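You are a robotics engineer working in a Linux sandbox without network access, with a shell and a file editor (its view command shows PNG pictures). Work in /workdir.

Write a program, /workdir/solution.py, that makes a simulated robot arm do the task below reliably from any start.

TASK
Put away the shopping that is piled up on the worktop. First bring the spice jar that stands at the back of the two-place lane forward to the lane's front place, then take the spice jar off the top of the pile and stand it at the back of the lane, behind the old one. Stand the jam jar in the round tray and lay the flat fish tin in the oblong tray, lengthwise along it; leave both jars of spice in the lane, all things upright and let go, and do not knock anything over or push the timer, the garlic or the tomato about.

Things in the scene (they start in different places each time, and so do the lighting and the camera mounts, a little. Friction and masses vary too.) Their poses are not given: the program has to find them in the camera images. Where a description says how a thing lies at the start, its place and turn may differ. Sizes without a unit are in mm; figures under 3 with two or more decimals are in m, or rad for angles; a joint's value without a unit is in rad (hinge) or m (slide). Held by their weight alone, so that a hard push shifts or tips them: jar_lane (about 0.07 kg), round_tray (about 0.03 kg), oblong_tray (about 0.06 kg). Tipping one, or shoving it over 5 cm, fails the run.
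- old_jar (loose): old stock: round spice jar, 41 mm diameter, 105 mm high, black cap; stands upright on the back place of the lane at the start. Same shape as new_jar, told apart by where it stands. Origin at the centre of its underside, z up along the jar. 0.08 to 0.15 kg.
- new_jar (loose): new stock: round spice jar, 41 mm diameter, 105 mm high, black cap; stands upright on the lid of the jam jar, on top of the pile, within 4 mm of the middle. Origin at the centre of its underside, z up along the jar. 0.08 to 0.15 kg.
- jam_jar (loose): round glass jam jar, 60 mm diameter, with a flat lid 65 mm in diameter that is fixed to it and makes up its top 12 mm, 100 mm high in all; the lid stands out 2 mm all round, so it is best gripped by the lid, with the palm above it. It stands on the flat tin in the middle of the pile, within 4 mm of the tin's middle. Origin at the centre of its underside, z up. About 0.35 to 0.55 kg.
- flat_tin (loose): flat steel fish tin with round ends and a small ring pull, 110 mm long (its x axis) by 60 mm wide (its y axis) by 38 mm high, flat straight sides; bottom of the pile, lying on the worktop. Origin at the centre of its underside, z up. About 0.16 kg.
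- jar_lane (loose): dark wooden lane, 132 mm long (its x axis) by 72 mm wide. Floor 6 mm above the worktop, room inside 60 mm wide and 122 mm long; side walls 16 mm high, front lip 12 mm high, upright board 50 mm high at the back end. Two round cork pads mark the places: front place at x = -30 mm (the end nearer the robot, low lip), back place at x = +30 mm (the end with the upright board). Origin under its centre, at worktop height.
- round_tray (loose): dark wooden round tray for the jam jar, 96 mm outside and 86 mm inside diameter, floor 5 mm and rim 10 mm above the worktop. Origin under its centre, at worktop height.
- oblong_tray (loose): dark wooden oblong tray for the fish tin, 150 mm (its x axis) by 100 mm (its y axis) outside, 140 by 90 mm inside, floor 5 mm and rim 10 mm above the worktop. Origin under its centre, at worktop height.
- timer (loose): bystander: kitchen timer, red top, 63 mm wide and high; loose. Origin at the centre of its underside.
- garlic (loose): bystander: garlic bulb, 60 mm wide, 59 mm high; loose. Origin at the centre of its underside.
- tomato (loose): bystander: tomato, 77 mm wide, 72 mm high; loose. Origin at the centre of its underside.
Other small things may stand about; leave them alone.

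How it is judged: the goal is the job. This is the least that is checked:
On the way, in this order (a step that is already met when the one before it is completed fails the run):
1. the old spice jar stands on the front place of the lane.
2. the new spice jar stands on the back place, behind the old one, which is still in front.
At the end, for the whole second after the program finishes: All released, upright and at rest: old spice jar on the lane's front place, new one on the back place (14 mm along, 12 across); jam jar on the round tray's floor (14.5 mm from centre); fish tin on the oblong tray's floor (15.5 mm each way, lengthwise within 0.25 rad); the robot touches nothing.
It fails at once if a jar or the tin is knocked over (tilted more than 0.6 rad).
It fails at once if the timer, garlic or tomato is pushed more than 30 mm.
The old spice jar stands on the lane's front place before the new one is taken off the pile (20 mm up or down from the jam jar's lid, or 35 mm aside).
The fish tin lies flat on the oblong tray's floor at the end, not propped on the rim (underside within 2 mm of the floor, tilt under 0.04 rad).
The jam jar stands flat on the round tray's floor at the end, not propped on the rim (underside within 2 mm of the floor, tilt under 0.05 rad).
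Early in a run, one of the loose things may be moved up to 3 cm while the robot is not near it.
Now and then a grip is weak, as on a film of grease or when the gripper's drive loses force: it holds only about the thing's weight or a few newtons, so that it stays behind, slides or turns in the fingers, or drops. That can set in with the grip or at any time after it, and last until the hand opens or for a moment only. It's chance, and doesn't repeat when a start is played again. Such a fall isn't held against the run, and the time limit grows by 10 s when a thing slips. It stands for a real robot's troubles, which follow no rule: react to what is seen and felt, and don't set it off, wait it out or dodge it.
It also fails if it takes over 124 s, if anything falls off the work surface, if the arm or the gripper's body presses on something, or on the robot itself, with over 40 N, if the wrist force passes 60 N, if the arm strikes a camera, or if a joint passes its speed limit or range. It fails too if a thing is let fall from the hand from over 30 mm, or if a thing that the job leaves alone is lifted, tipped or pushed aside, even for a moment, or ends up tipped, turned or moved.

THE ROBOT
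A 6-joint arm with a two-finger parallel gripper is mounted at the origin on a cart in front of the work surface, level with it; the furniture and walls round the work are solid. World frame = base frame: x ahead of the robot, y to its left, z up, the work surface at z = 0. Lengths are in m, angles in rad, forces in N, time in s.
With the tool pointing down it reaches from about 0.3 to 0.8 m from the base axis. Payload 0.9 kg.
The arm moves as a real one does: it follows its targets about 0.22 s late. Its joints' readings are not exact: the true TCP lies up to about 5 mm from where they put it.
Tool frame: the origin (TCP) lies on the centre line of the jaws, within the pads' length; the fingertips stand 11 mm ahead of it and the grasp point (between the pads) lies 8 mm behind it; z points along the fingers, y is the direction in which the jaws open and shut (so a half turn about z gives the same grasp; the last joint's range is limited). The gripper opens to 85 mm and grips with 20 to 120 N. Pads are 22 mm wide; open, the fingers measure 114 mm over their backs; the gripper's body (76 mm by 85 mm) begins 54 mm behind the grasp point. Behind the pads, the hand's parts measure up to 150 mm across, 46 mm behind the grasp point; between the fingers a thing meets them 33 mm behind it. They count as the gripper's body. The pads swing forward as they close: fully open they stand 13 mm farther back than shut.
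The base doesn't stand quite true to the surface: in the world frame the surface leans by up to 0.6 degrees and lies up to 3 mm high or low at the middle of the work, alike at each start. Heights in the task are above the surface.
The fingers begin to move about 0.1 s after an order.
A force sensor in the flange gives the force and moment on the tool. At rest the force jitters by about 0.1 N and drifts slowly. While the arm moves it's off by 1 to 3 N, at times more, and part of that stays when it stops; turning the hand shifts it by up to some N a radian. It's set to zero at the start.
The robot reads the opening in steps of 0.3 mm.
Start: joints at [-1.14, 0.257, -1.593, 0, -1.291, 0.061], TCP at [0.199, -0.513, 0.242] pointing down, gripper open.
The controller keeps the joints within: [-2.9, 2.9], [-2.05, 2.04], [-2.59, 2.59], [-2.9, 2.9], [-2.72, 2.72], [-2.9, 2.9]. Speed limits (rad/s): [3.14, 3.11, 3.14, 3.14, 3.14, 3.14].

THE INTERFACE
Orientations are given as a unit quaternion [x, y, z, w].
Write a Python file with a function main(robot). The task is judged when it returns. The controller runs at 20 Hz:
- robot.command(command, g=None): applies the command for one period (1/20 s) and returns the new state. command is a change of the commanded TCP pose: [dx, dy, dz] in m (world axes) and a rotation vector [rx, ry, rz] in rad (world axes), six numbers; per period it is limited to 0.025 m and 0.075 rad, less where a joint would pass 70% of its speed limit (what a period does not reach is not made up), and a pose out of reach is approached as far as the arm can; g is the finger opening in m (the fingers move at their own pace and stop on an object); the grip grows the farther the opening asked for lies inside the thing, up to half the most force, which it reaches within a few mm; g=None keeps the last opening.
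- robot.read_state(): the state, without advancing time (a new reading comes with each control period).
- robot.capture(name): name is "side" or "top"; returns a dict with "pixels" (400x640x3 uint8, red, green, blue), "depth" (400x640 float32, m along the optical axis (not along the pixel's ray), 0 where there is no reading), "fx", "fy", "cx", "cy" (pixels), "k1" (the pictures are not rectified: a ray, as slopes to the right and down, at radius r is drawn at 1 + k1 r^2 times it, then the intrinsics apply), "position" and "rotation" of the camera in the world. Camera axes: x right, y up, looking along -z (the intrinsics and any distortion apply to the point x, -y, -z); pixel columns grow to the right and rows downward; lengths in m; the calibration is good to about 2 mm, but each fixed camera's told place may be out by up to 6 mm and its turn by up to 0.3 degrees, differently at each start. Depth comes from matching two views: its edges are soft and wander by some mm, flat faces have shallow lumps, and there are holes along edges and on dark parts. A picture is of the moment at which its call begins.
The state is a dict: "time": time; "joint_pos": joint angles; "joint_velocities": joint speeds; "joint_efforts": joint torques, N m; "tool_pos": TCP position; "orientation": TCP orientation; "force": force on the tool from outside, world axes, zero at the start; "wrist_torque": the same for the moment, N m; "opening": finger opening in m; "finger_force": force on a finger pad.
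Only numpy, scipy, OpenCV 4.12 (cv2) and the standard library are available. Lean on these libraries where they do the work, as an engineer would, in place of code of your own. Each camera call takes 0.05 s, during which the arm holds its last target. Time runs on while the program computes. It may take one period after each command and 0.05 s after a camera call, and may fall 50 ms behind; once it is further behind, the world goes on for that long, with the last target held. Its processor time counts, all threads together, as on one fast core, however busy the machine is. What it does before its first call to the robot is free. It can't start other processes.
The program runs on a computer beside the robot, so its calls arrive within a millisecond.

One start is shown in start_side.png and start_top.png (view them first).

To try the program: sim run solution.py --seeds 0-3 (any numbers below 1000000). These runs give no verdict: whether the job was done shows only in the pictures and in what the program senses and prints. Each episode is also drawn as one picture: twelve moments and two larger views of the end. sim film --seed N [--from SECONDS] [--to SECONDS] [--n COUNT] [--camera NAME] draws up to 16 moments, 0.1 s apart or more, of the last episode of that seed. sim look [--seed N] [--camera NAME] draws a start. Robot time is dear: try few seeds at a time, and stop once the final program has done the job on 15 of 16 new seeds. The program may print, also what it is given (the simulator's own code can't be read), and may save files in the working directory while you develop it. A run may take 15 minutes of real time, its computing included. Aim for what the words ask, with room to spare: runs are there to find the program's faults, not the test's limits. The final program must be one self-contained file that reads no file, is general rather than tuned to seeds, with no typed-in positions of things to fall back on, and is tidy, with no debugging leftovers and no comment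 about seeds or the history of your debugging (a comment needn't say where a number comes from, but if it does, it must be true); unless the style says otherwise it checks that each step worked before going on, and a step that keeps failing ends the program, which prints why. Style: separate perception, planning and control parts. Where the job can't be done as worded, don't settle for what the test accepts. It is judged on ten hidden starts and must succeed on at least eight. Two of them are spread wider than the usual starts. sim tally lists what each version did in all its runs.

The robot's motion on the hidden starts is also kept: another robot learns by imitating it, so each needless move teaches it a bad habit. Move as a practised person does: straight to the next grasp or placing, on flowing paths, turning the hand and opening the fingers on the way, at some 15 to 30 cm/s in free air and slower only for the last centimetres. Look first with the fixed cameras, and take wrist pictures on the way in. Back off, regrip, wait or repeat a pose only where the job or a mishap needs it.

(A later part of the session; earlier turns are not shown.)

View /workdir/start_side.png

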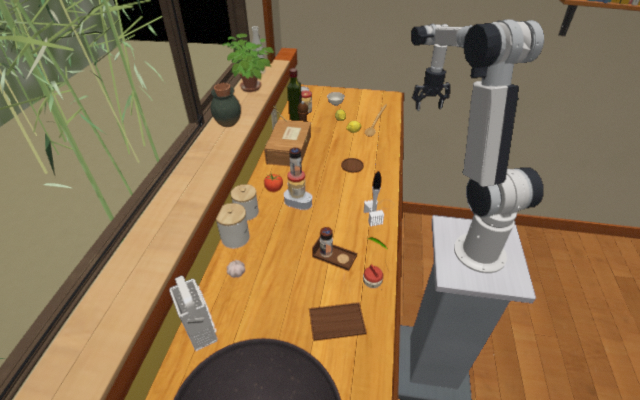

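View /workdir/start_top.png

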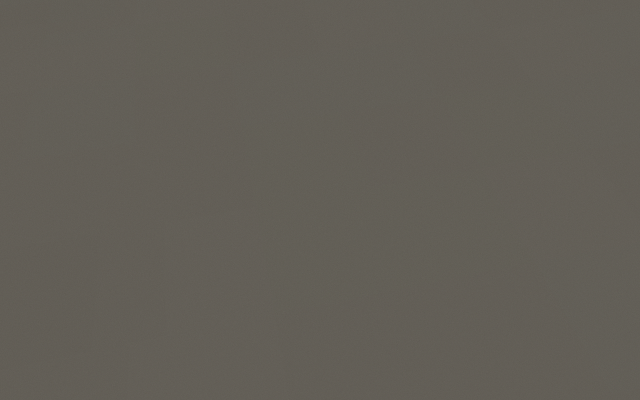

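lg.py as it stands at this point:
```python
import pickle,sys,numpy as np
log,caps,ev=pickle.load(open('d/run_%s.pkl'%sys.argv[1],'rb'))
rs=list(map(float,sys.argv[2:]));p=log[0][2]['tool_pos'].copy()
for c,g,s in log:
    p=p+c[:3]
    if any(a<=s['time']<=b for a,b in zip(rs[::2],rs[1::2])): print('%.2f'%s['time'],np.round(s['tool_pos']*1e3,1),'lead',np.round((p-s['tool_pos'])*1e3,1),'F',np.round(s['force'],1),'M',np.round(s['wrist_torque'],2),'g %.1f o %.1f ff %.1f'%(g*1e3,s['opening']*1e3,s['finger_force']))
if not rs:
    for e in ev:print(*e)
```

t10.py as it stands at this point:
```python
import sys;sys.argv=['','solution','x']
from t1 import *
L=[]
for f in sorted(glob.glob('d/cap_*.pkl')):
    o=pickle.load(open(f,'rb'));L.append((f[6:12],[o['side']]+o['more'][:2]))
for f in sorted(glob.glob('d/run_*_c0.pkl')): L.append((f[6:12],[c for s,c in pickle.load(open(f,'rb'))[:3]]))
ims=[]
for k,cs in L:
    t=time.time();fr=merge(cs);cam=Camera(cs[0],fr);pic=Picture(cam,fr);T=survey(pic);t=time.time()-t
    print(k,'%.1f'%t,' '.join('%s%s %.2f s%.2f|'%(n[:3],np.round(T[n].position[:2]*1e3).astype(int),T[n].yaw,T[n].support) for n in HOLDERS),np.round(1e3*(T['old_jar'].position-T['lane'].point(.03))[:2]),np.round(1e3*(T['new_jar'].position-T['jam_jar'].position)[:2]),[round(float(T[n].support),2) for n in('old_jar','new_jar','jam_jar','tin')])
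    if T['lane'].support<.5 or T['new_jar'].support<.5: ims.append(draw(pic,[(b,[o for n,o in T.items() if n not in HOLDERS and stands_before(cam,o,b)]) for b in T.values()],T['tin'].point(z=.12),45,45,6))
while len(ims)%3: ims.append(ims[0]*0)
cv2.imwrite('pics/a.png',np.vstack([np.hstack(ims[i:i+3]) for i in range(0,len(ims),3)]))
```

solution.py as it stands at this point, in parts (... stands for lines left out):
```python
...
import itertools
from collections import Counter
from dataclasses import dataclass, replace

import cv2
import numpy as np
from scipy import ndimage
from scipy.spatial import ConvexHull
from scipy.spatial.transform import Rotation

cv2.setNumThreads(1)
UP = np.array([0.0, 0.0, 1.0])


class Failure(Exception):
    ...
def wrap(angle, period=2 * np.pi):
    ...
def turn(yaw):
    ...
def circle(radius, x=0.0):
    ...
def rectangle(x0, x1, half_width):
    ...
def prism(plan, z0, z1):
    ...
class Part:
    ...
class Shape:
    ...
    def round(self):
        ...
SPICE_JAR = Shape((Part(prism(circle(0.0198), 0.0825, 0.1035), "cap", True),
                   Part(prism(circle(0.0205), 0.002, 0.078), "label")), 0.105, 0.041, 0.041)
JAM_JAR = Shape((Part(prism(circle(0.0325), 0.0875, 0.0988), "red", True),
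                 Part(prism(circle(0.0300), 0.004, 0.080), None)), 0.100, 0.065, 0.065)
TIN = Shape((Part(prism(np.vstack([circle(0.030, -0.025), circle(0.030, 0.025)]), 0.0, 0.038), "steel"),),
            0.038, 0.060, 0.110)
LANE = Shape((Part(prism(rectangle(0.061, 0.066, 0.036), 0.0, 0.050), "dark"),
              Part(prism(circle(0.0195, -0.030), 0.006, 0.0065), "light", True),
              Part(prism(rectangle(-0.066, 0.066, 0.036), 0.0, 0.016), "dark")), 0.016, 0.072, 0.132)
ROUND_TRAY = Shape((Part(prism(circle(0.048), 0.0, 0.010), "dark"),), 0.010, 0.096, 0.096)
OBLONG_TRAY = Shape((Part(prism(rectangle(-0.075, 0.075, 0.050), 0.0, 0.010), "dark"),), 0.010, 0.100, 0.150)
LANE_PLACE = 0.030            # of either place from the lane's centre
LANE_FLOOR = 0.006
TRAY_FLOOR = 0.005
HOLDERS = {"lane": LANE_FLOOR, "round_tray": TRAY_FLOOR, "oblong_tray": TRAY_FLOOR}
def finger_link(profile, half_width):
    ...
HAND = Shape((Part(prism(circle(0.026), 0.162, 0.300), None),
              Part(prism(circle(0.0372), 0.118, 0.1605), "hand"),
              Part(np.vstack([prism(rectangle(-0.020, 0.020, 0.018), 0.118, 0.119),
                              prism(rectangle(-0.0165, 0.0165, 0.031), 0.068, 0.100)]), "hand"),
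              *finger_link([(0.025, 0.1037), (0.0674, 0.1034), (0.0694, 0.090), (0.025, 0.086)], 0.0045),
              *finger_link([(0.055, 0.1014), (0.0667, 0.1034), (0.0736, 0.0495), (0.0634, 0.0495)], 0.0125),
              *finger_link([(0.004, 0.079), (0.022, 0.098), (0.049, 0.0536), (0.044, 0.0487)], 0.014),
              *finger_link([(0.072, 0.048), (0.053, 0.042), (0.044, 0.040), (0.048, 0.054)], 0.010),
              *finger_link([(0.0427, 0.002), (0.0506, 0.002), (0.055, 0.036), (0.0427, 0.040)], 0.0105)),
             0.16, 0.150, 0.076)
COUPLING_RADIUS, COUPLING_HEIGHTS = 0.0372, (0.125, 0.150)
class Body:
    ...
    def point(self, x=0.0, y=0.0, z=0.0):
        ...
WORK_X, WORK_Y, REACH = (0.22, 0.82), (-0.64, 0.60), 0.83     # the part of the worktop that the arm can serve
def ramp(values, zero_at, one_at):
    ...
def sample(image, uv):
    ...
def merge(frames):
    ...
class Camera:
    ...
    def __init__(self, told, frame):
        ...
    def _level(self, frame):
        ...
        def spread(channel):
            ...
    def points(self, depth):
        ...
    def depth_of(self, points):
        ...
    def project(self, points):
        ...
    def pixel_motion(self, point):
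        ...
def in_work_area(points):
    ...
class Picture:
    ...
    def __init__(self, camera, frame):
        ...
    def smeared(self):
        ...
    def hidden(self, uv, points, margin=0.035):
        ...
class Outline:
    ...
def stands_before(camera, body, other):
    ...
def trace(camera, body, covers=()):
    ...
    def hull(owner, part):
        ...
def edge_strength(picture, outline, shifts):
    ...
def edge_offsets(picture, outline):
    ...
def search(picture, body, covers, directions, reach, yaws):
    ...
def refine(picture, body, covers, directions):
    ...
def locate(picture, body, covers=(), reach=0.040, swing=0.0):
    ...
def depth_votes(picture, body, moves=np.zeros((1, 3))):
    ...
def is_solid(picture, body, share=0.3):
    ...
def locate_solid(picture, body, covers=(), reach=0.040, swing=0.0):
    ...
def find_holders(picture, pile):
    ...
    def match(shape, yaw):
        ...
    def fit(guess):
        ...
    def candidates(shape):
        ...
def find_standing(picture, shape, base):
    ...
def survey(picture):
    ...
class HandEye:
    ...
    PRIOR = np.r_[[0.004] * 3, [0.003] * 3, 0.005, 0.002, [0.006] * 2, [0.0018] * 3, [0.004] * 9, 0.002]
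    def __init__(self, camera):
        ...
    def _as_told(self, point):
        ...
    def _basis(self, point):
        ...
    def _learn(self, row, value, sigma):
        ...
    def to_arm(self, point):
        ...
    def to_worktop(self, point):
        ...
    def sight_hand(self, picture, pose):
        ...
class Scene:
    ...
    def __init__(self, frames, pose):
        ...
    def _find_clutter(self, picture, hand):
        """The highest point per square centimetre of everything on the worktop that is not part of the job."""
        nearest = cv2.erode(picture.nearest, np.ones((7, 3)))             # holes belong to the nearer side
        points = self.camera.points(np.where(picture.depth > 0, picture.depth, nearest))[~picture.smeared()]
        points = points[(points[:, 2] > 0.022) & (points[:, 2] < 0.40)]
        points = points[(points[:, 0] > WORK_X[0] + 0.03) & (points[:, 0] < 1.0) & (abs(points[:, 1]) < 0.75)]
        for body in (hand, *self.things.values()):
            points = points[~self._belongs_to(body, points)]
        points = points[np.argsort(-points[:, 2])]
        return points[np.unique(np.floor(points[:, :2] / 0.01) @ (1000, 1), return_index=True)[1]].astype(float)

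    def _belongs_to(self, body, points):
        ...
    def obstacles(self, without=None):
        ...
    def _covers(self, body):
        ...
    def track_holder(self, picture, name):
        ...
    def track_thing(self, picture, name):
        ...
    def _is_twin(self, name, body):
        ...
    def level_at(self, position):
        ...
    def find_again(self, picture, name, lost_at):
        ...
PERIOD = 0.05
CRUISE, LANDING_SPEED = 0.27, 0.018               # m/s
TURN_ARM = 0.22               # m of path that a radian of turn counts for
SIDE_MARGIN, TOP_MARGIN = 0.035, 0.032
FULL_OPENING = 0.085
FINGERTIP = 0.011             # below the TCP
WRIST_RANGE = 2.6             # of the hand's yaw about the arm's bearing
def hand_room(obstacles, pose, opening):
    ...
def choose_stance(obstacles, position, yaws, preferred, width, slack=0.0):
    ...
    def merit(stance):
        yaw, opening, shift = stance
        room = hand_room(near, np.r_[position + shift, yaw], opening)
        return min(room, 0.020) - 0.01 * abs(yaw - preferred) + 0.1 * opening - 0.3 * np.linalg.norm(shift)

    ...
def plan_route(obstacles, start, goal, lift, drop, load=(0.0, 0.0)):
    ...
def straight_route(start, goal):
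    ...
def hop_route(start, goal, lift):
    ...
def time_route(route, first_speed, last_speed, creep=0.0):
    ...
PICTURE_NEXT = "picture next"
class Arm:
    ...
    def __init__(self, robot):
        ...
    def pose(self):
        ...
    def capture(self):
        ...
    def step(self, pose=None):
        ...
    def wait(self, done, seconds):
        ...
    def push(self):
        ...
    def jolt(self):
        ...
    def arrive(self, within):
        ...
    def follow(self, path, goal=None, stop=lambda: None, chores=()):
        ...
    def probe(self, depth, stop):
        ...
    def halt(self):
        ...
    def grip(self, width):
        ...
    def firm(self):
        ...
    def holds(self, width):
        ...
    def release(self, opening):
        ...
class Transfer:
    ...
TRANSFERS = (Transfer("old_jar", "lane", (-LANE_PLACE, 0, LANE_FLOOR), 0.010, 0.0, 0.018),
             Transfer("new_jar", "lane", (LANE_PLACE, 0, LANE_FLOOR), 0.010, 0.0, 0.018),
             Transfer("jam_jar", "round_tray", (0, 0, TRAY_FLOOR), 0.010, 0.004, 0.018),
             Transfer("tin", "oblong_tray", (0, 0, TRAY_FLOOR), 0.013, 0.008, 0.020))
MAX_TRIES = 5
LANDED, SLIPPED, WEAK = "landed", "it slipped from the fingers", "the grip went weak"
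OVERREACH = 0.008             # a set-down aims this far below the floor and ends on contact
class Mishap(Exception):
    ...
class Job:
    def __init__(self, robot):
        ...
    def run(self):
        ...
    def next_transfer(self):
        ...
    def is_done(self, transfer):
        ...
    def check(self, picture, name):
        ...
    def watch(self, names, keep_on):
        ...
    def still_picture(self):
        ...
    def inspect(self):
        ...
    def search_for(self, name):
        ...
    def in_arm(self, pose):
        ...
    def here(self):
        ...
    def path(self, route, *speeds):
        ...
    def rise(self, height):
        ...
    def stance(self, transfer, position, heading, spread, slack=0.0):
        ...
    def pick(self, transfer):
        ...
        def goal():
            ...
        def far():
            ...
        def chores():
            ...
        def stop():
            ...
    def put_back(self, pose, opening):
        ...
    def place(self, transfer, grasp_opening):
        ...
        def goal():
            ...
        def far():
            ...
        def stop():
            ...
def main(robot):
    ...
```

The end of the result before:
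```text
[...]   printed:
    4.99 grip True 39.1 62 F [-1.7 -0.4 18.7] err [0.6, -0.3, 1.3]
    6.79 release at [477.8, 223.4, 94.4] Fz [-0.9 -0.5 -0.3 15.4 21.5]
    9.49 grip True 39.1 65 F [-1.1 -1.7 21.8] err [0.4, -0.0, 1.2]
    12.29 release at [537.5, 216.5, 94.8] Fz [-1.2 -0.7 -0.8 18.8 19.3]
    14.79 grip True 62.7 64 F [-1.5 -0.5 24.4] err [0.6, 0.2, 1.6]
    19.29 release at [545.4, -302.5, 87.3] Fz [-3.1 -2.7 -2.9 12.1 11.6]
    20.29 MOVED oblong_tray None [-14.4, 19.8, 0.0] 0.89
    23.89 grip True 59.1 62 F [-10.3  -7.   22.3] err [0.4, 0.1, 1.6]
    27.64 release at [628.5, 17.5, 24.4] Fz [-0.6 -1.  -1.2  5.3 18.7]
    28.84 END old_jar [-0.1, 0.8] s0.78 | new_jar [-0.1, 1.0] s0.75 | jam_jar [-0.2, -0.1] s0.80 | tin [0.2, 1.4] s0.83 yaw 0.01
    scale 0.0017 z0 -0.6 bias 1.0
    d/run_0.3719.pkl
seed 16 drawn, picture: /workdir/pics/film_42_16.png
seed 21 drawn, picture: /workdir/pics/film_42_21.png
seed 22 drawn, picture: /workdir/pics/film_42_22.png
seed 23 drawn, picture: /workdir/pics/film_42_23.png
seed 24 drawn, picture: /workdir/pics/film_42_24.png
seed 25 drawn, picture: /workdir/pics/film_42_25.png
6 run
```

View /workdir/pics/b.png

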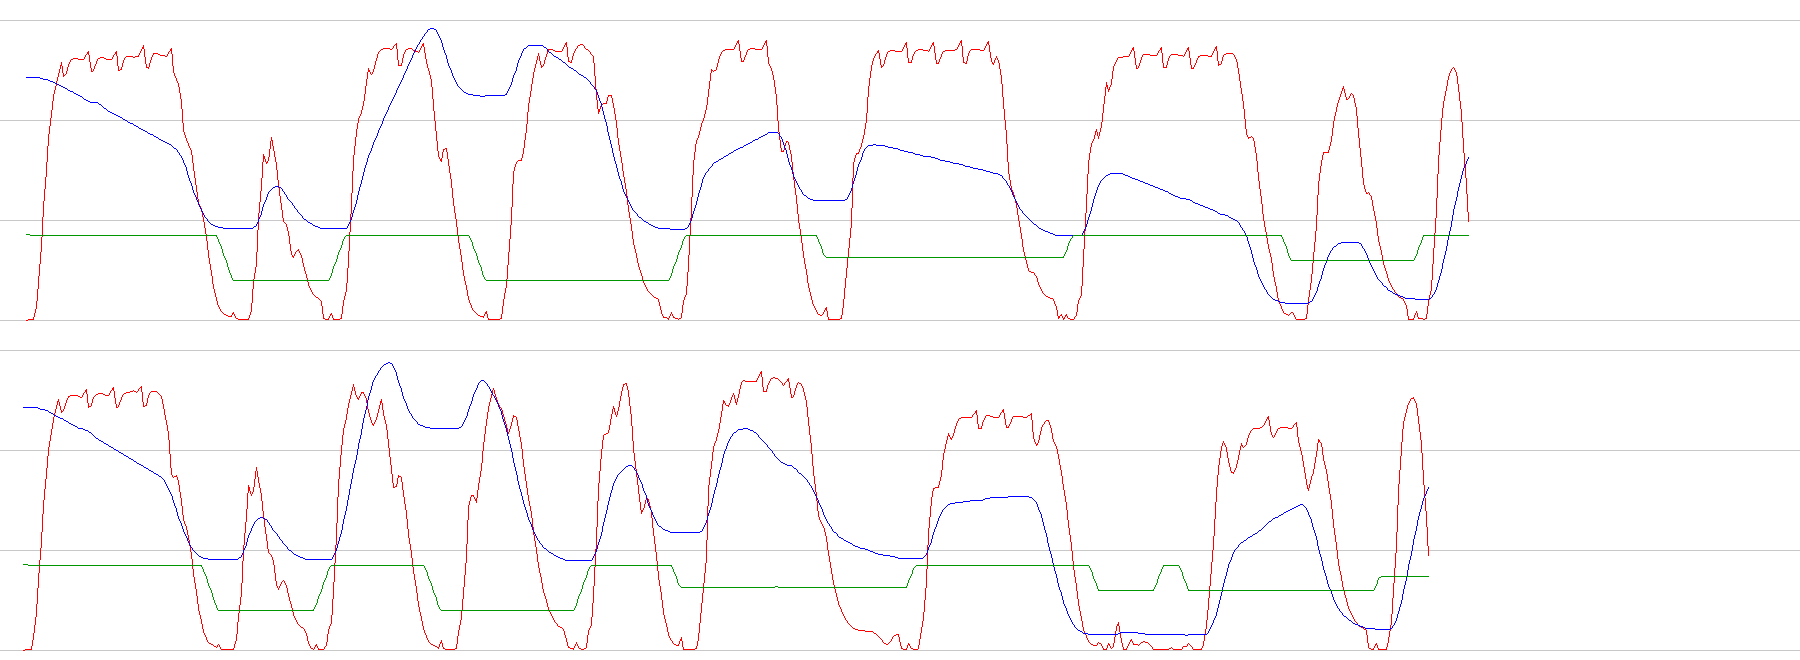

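```bash
cd /workdir; python3 lg.py 0.4039 | grep "track tin"; python3 lg.py 0.4039 21.85 23.9 | cut -c1-135 | awk 'NR%2'
python3 - <<'E'
s=open('solution.py').read()
s=s.replace("        return min(room, 0.020) - 0.01 * abs(yaw - preferred) + 0.1 * opening - 0.3 * np.linalg.norm(shift)","        safety = min(room, 0.010) + 0.25 * min(room, 0.025)\n        return safety - 0.01 * abs(yaw - preferred) + 0.15 * opening - 0.3 * np.linalg.norm(shift)")
open('solution.py','w').write(s)
E
cat > inject.py <<'E'

_f0=Arm.follow;_done=set()
def _follow(s,path,goal=None,stop=lambda:None,chores=()):
    w=round(s.state['opening'],2);held=s.state['finger_force']>30;n=[0];g=s.opening
    def st():
        n[0]+=1
        if held and w==0.06 and len(path)>40 and n[0]==len(path)*2//5 and round(s.state['opening'],3) not in _done and len(_done)<2:
            _done.add(round(s.state['opening'],3));print('DROP at',s.pose().round(3));s.opening=.085
        return stop()
    return _f0(s,path,goal,st,chores)
Arm.follow=_follow
E
cat solution.py inject.py devtail.py > dev.py; sim run dev.py --seeds 4,21
```

```text
18.98 track tin seen [-0.0, -0.9, 0.0] 0.85
19.52 track tin seen [0.0, -0.0, 0.0] 0.89
20.07 track tin seen [0.0, 0.0, 0.0] 0.88
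20.62 track tin seen [-0.0, -0.0, 0.0] 0.89
28.57 track tin seen [5.9, -2.2, 0.0] 0.49
21.88 [635.1  54.9  15.4] lead [-0.3  0.1 -1.1] F [1.4 5.4 0.9] M [ 0.22 -0.05  0.1 ] g 46.0 o 72.7 ff 0.0
21.98 [635.2  55.1  15.5] lead [-0.4 -0.1 -1.2] F [-11.1   3.3  15.5] M [-0.01  1.45  0.09] g 46.0 o 59.1 ff 64.5
22.07 [635.4  55.2  15.4] lead [-0.7 -0.2 -0.2] F [ 1.7  4.  19.5] M [0.16 0.21 0.07] g 46.0 o 59.1 ff 71.0
22.18 [635.2  55.2  15.2] lead [-0.5 -0.2  4. ] F [1.3 5.2 6.8] M [ 0.25 -0.21  0.08] g 46.0 o 59.1 ff 70.4
22.27 [635.   55.2  15.1] lead [-0.2 -0.2 13.3] F [ 1.   5.1 -0.6] M [ 0.21 -0.11  0.07] g 46.0 o 59.8 ff 15.7
22.38 [633.4  55.   16.7] lead [ 1.7 -0.  -1.4] F [ 0.2  4.2 -1.7] M [ 0.19 -0.02  0.08] g 46.0 o 59.8 ff 11.9
22.48 [633.5  55.   17.1] lead [ 1.5  0.  -2.2] F [ 1.   4.  -1.6] M [ 0.2  -0.06  0.08] g 46.0 o 59.8 ff 11.8
22.57 [633.8  55.   17.1] lead [ 1.   0.  -2.6] F [ 0.9  4.2 -1.6] M [ 0.2  -0.    0.08] g 46.0 o 59.8 ff 11.8
22.68 [634.7  55.1  17.1] lead [ 0.1 -0.1 -2.8] F [ 0.3  4.4 -0.5] M [0.22 0.1  0.09] g 46.0 o 59.8 ff 11.9
22.77 [635.1  55.2  16.9] lead [-0.3 -0.1 -2.6] F [0.4 4.9 0.5] M [0.29 0.15 0.09] g 46.0 o 59.8 ff 12.1
22.88 [635.1  55.2  16.2] lead [-0.3 -0.1 -1.9] F [1.  5.3 0.8] M [0.3  0.12 0.11] g 46.0 o 59.8 ff 12.5
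22.98 [635.1  55.2  15.5] lead [ 0.1 -0.2  0.6] F [1.1 4.5 1. ] M [0.26 0.03 0.09] g 46.0 o 59.8 ff 12.4
23.07 [635.1  55.2  15.3] lead [ 0.1 -0.2  0.8] F [1.5 4.7 1.1] M [ 0.21 -0.09  0.1 ] g 85.0 o 59.8 ff 12.1
23.18 [635.   55.2  15.2] lead [ 0.1 -0.2  0.7] F [1.2 4.9 0.6] M [ 0.22 -0.05  0.1 ] g 85.0 o 72.7 ff 0.0
23.27 [635.   55.2  15.2] lead [-0.  -0.2  0.1] F [1.1 4.9 0.2] M [ 0.21 -0.04  0.1 ] g 85.0 o 84.6 ff 0.0
23.38 [635.   55.2  15.2] lead [-0.2 -0.2 -0.6] F [1.4 5.3 0.3] M [ 0.22 -0.06  0.09] g 85.0 o 84.9 ff 0.0
23.48 [634.9  55.2  15.2] lead [-0.1 -0.1 -0.9] F [1.5 5.  0.1] M [ 0.21 -0.05  0.11] g 85.0 o 84.9 ff 0.0
23.57 [634.9  55.2  15.2] lead [-0.1 -0.1 -0.9] F [1.7 4.5 0.2] M [ 0.21 -0.07  0.1 ] g 46.0 o 84.9 ff 0.0
23.68 [634.8  55.2  15.1] lead [-0.1 -0.1 -0.8] F [1.9 4.8 0.3] M [ 0.2  -0.08  0.11] g 46.0 o 72.7 ff 0.0
23.77 [635.   55.2  15.2] lead [-0.2 -0.1 -0.8] F [-6.9  3.4 14.8] M [0.1  1.09 0.12] g 46.0 o 59.1 ff 64.0
23.88 [635.1  55.2  15.2] lead [-0.4 -0.1  0. ] F [1.4 5.  4.7] M [0.24 0.07 0.12] g 46.0 o 59.1 ff 68.7
seed 4: ran (22.47 s, 0.28 s of it while the program computed)
  peaks (forces smoothed over 0.04 s; joint_speed as a share of its limit): {'wrist_N': 24.16, 'joint_speed': 0.21}
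  printed:
    5.33 grip True 39.1 63 F [ 2.7  1.4 15.7] err [0.5, 0.1, 1.2]
    7.12 release at [556.9, 252.3, 94.1] Fz [-0.4 -0.9 -0.5  9.  16.1]
    9.82 grip True 39.1 64 F [ 3.8 -2.5 18.6] err [0.6, -0.1, 1.2]
    12.53 release at [613.8, 235.5, 94.0] Fz [ 0.3  0.2 -0.9  6.7 14.6]
    14.88 grip True 62.7 64 F [-0.3  1.  23.7] err [1.0, -0.3, 1.7]
    15.38 MOVED round_tray None [-8.8, 16.0, 0.0] 0.93
    DROP at [ 0.631 -0.011  0.158 -0.284]
    jam_jar: it slipped from the fingers
    17.23 MOVED jam_jar gone [0.0, 0.0, 0.0] 0.8
    19.02 MOVED jam_jar gone [0.0, 0.0, 0.0] 0.8
    21.07 MOVED jam_jar gone [0.0, 0.0, 0.0] 0.8
    Stopped: jam_jar is not to be seen standing anywhere on the worktop
    21.07 END old_jar [0.3, -2.4] s0.66 | new_jar [-0.6, -0.5] s0.67 | jam_jar [-148.7, 152.9] s0.80 | tin [24.1, 398.3] s0.71 yaw -0.30
    scale -0.0058 z0 -1.6 bias 0.3
    d/run_0.3771.pkl
seed 21: ran (25.74 s, 0.29 s of it while the program computed)
  peaks (forces smoothed over 0.04 s; joint_speed as a share of its limit): {'wrist_N': 23.32, 'joint_speed': 0.24}
  printed:
    4.64 grip True 39.1 63 F [-0.1  3.4 16.9] err [0.6, -0.1, 1.2]
    6.44 release at [628.3, 36.5, 94.2] Fz [-0.4 -1.  -0.7  8.7 14.4]
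    9.69 grip True 39.1 65 F [-0.1  0.2 21. ] err [0.5, -0.0, 1.2]
    14.34 release at [684.7, 19.9, 94.2] Fz [-0.3 -0.4 -0.1  2.7  3. ]
    17.59 grip True 62.7 64 F [-2.6  0.2 23.4] err [0.7, 0.2, 1.6]
    DROP at [ 0.493 -0.02   0.161 -0.266]
    jam_jar: it slipped from the fingers
    20.89 MOVED oblong_tray None [20.9, -0.8, 0.0] 0.69
    20.89 MOVED jam_jar gone [0.0, 0.0, 0.0] 0.62
    22.29 MOVED jam_jar gone [0.0, 0.0, 0.0] 0.62
    24.34 MOVED jam_jar gone [0.0, 0.0, 0.0] 0.62
    Stopped: jam_jar is not to be seen standing anywhere on the worktop
    24.34 END old_jar [0.2, 0.4] s0.49 | new_jar [-2.1, 0.3] s0.69 | jam_jar [-61.3, 777.8] s0.62 | tin [-62.1, 147.3] s0.71 yaw 0.43
    scale 0.0000 z0 -1.5 bias 1.1
    LOW FORCE 11.54 14.34 56 23.2
    d/run_0.3893.pkl
seed 4 drawn, picture: /workdir/pics/film_44_4.png
seed 21 drawn, picture: /workdir/pics/film_44_21.png
2 run
```

```bash
cd /workdir; cat > t11.py <<'E'
import pickle,glob,sys,cv2,numpy as np
ims=[]
for k in sys.argv[1:]:
    f=sorted(glob.glob('d/run_%s_c*.pkl'%k),key=lambda f:__import__('os').path.getmtime(f))[-1]
    c=pickle.load(open(f,'rb'))[-1][1];ims.append(cv2.resize(c['pixels'][90:370,190:420,::-1],None,fx=3,fy=3,interpolation=cv2.INTER_CUBIC))
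cv2.imwrite('pics/a.png',np.hstack(ims))
E
python3 t11.py 0.3771 0.3893 0.4039; sim film --seed 21 --from 19.2 --to 20.7 --n 8
```

View /workdir/pics/a.png

```text
picture: /workdir/pics/part_1_21.png
```

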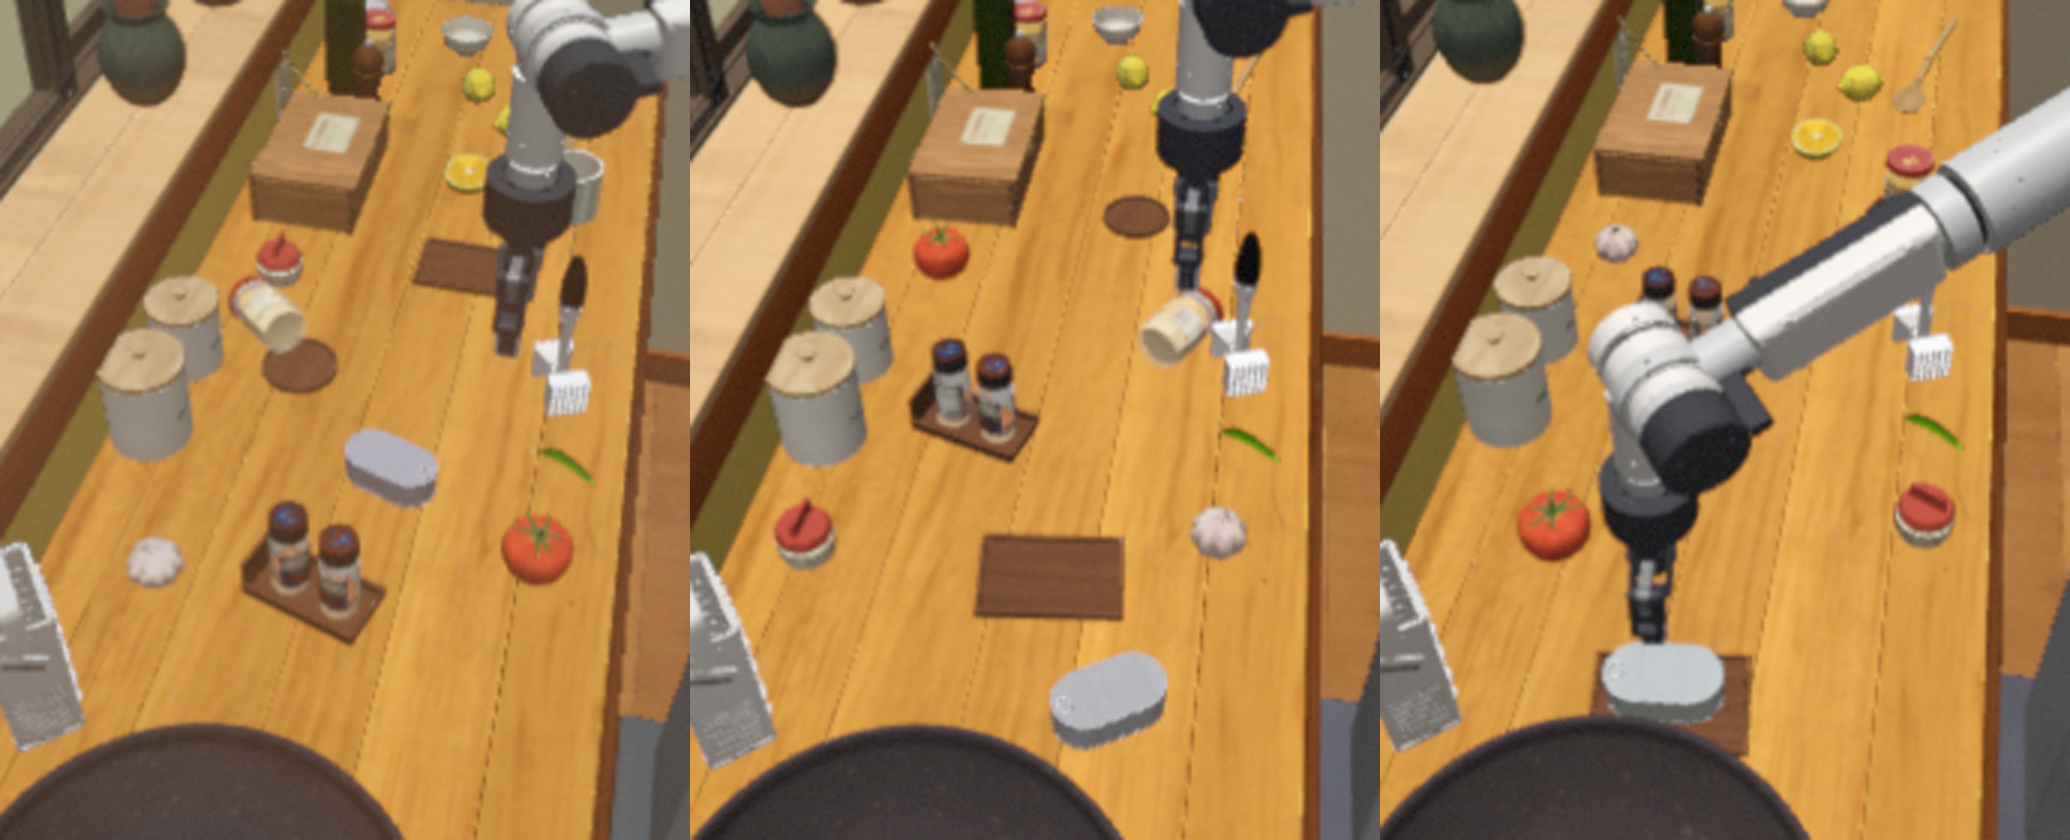

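```bash
cd /workdir; for k in 0.4039 0.3760 0.3819 0.4021 0.3719; do python3 lg.py $k | grep learn | awk '{if($3==0.001)printf "%s ",$4; else if($3==0.005) printf "(%s)| ",$4}'; echo; done
sed -i 's/held and w==0.06 and/held and .057<s.state["opening"]<.061 and/; s/len(_done)<2/len(_done)<1/' inject.py; cat solution.py inject.py devtail.py > dev.py; sim run dev.py --seeds 17,25
```

```text
2.8 -3.7 (1.8)| -0.2 -1.0 (-2.7)| 1.0 -1.6 (0.3)| 1.2 -0.9 (3.8)| -0.6 -1.7 (1.7)| 0.8 -0.9 (-1.4)| -0.1 -0.6 (-2.1)| 0.3 -0.5 (-3.6)| 0.0 -0.2 (0.5)| 0.3 -0.3 (3.2)| 0.4 -0.9 (4.1)| 
-5.1 -2.0 (-2.8)| -0.2 -0.3 (-0.9)| -0.3 -1.0 (-0.9)| 0.1 -0.5 (-0.7)| 0.9 -1.2 (1.3)| 0.6 -1.1 (1.8)| 0.4 -1.2 (0.8)| -0.2 -1.0 (2.4)| 0.6 -0.3 (-1.9)| -0.4 -0.0 (-0.3)| 0.7 0.3 (0.6)| 0.1 -0.6 (-2.5)| -0.2 -0.4 (3.6)| 0.1 0.2 (-3.9)| 0.4 -0.2 (1.4)| 0.4 -1.0 (3.8)| -0.1 -0.7 (5.2)| 0.3 0.2 (1.1)| 0.1 0.1 (2.5)| 0.6 0.5 (-2.6)| 
0.8 -4.5 (-0.4)| -0.6 0.0 (2.4)| -1.1 -0.1 (0.6)| 0.8 -0.5 (-2.9)| 1.0 -0.8 (3.3)| 0.4 -1.0 (0.2)| 0.2 -0.9 (-3.2)| 0.1 -0.6 (-1.3)| 0.4 -0.1 (3.7)| -0.3 0.4 (1.6)| 0.6 -0.4 (-2.2)| 0.6 0.5 (0.6)| 0.0 -0.3 (-1.2)| 0.6 -0.5 (0.6)| -0.2 -0.4 (2.8)| 
-2.3 -0.9 (-3.9)| -0.6 0.3 (6.2)| -0.4 -2.2 (-1.9)| 0.7 -1.2 (1.3)| -0.0 -1.0 (-0.9)| 0.8 -0.3 (4.4)| 0.7 -0.8 (-1.6)| 0.3 -0.6 (1.7)| 0.6 -0.2 (1.3)| -0.5 -4.1 (-1.8)| 0.0 -1.1 (0.8)| 1.2 -0.6 (1.8)| -0.4 0.3 (2.8)| 0.1 -0.6 (0.4)| 
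-9.3 0.1 (-4.2)| -0.2 0.2 (5.0)| -0.2 -0.4 (8.3)| -0.6 0.1 (0.4)| 0.4 -1.5 (1.5)| 0.1 -1.6 (-6.9)| 0.0 -1.2 (5.0)| -1.0 -1.4 (5.1)| -0.1 -0.9 (1.2)| 0.1 -1.0 (1.2)| 0.0 -0.4 (2.6)| 1.1 -0.8 (-6.9)| -0.3 0.3 (0.8)| 0.3 0.1 (-2.7)| 0.1 0.6 (0.9)| -0.4 0.4 (-0.7)| -0.2 -1.0 (-4.6)| 
seed 17: ran (29.62 s, 0.53 s of it while the program computed)
  peaks (forces smoothed over 0.04 s; joint_speed as a share of its limit): {'wrist_N': 26.37, 'joint_speed': 0.31}
  printed:
    3.68 grip True 39.1 64 F [-1.5 -0.4 23. ] err [0.5, -0.6, 1.3]
    5.48 release at [524.0, -311.2, 94.4] Fz [-0.3 -0.4 -0.5 15.3 17.7]
    8.68 grip True 39.1 64 F [-1.1  0.  17.9] err [0.6, -0.2, 1.1]
    12.08 release at [583.8, -316.4, 94.4] Fz [-0.4  0.1  0.3 15.  15.1]
    15.18 grip True 62.7 63 F [-3.2  0.3 25.1] err [0.9, -0.1, 1.5]
    17.63 release at [616.5, -98.1, 88.3] Fz [-4.3 -3.5 -3.3  6.4 13.1]
    18.63 MOVED oblong_tray None [15.1, 16.1, 0.0] 0.75
    20.33 grip True 59.1 59 F [-15.9   0.2  32.4] err [0.7, -0.2, 1.4]
    DROP at [ 0.488  0.213  0.12  -0.313]
    tin: it slipped from the fingers
    22.73 MOVED oblong_tray None [1.1, 34.0, 0.0] 0.61
    24.57 grip True 59.1 62 F [-12.1  -8.7  23.5] err [0.5, 0.1, 1.5]
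    27.02 release at [494.4, 391.4, 24.6] Fz [ 0.1 -0.  -1.1 20.4 19.9]
    28.23 END old_jar [-0.2, 1.6] s0.77 | new_jar [-0.3, 2.1] s0.78 | jam_jar [1.0, 0.9] s0.87 | tin [0.0, -9.0] s0.64 yaw -0.01
    scale 0.0022 z0 -0.6 bias 0.7
    d/run_0.3796.pkl
seed 25: ran (32.19 s, 1.29 s of it while the program computed)
  peaks (forces smoothed over 0.04 s; joint_speed as a share of its limit): {'wrist_N': 22.34, 'joint_speed': 0.3}
  printed:
    5.03 grip True 39.1 62 F [-1.5 -0.3 19.2] err [0.6, -0.3, 1.3]
    6.83 release at [478.0, 223.3, 94.4] Fz [-0.6 -0.2  0.1 16.3 21.8]
    9.53 grip True 39.1 65 F [-1.3 -1.7 21.6] err [0.4, -0.0, 1.2]
    12.32 release at [537.6, 216.1, 94.7] Fz [-0.5 -0.8 -0.4 18.9 18.5]
    14.82 grip True 62.7 64 F [-1.9 -0.4 24.2] err [0.5, 0.2, 1.6]
    19.32 release at [545.5, -302.5, 87.3] Fz [-3.8 -2.9 -3.4 12.  11.3]
    20.32 MOVED oblong_tray None [-14.4, 19.8, 0.0] 0.89
    23.93 grip True 59.1 62 F [-11.7  -7.2  22.5] err [0.4, 0.1, 1.6]
    DROP at [ 0.539  0.231  0.161 -0.14 ]
    tin: it slipped from the fingers
    26.52 MOVED tin gone [0.0, 0.0, 0.0] 0.72
    28.40 MOVED tin gone [0.0, 0.0, 0.0] 0.72
    30.53 MOVED tin gone [0.0, 0.0, 0.0] 0.72
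    Stopped: tin is not to be seen standing anywhere on the worktop
    30.53 END old_jar [1.0, -0.1] s0.54 | new_jar [0.2, 0.9] s0.53 | jam_jar [-0.2, 0.5] s0.81 | tin [-76.7, 428.2] s0.72 yaw -0.76
    scale 0.0015 z0 -0.6 bias 1.1
    d/run_0.3719.pkl
seed 17 drawn, picture: /workdir/pics/film_46_17.png
seed 25 drawn, picture: /workdir/pics/film_46_25.png
2 run
```

```bash
cd /workdir; python3 t11.py 0.3796 0.3719
```

View /workdir/pics/a.png

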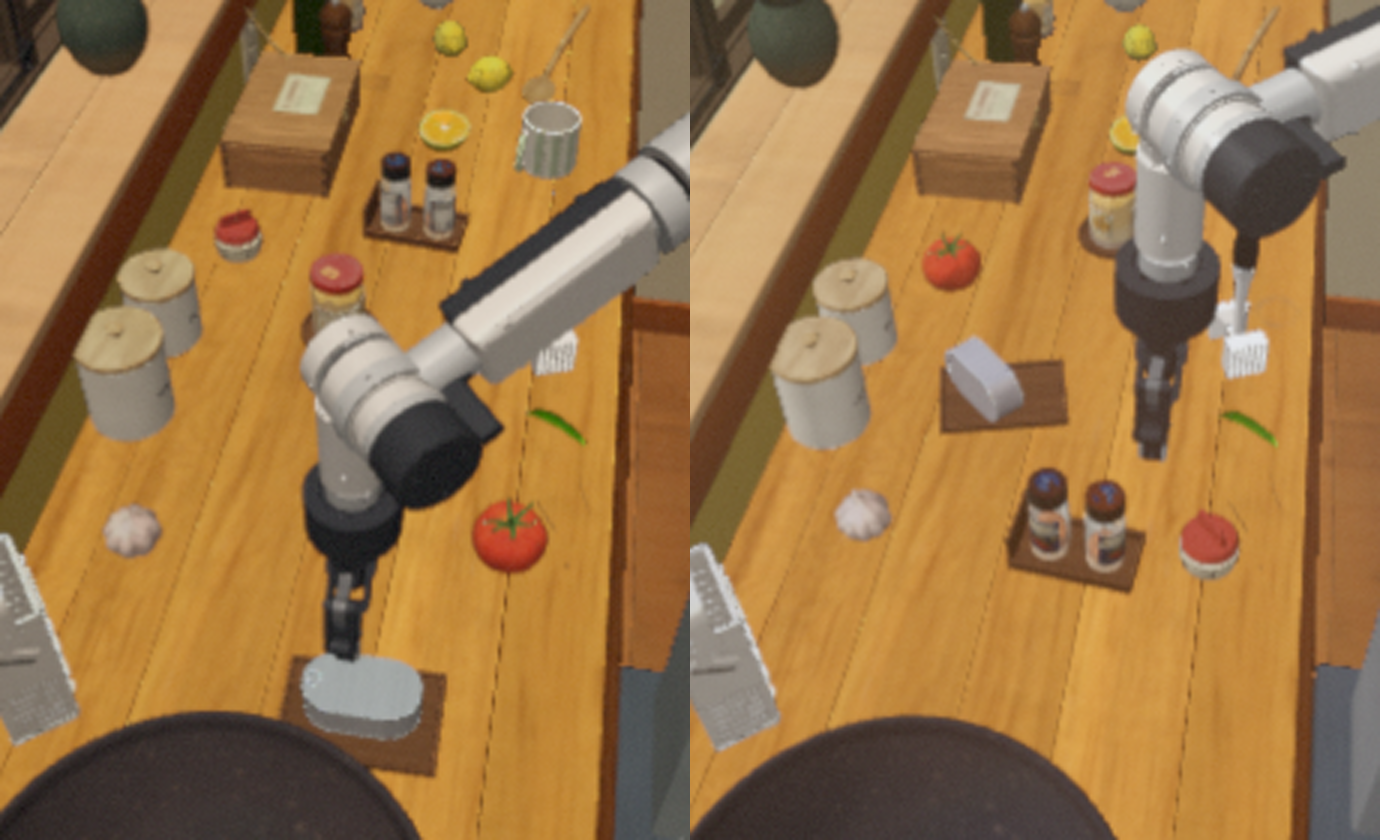

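```bash
cd /workdir; cat > t12.py <<'E'
from solution import *
import pickle,glob
for f in sorted(glob.glob('d/run_*_c0.pkl'))+['d/cap_0.3991.pkl','d/cap_0.3926.pkl','d/cap_0.3873.pkl','d/cap_0.3722.pkl']:
    o=pickle.load(open(f,'rb'));cs=[c for s,c in o[:3]] if 'run' in f else o['more']
    S=Scene(cs,np.array([.1987,-.5126,.2417,-1.2]));T=S.things;out=[]
    for n,p,y in [('tray',T['oblong_tray'].point(z=.023)+(0,.034*('3796' in f),0),T['oblong_tray'].yaw),('tin',T['tin'].point(z=.018),T['tin'].yaw),('jam',T['round_tray'].point(z=.087),0),('old',T['old_jar'].point(z=.087),T['lane'].yaw)]:
        c=S.clutter[np.linalg.norm(S.clutter[:,:2]-p[:2],axis=1)<.12]
        r=[hand_room(q[None],np.r_[p,y],.085) for q in c]
        if r and min(r)<.02: out.append((n,round(min(r)*1e3),((c[np.argmin(r)]-p*(1,1,0))*1e3).round().tolist()))
    c=S.clutter[np.linalg.norm(S.clutter[:,:2]-(.38,-.12),axis=1)<.08]
    print(f[6:12],out,c[:,2].max(initial=0).round(3))
E
python3 t12.py
python3 - <<'E'
s=open('solution.py').read()
s=s.replace("from scipy.spatial import ConvexHull","from scipy.spatial import ConvexHull, cKDTree")
s=s.replace("        points = points[np.argsort(-points[:, 2])]\n","        points = points[cKDTree(points).query(points, [7], distance_upper_bound=0.012)[0][:, 0] < np.inf]     # no strays\n        points = points[np.argsort(-points[:, 2])]\n")
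open('solution.py','w').write(s)
E
echo; python3 t12.py
```

```text
0.3719 [] 0.205
0.3746 [('old', 18, [58.0, 75.0, 113.0])] 0.202
0.3760 [] 0.205
0.3771 [] 0.206
0.3772 [] 0.207
0.3796 [] 0.205
0.3819 [('tray', 3, [21.0, 76.0, 153.0])] 0.0
0.3879 [] 0.202
0.3893 [] 0.204
0.4021 [('tin', 17, [-33.0, -55.0, 39.0])] 0.2
0.4039 [('tray', 9, [-18.0, 82.0, 119.0])] 0.203
0.3991 [('tray', -5, [2.0, 68.0, 151.0]), ('tin', 4, [80.0, 4.0, 107.0])] 0.0
0.3926 [('tin', 7, [-80.0, 5.0, 49.0])] 0.201
0.3873 [('old', 10, [5.0, 88.0, 124.0])] 0.212
0.3722 [] 0.0

0.3719 [] 0.205
0.3746 [] 0.202
0.3760 [] 0.205
0.3771 [] 0.206
0.3772 [] 0.207
0.3796 [] 0.205
0.3819 [('tray', 3, [21.0, 76.0, 153.0])] 0.0
0.3879 [] 0.202
0.3893 [] 0.204
0.4021 [] 0.2
0.4039 [('tray', 16, [-4.0, 91.0, 151.0])] 0.203
0.3991 [('tray', -5, [2.0, 68.0, 151.0]), ('tin', 4, [80.0, 4.0, 107.0])] 0.0
0.3926 [('tin', 3, [-67.0, 2.0, 53.0])] 0.201
0.3873 [('old', 10, [5.0, 88.0, 124.0])] 0.212
0.3722 [] 0.0
```

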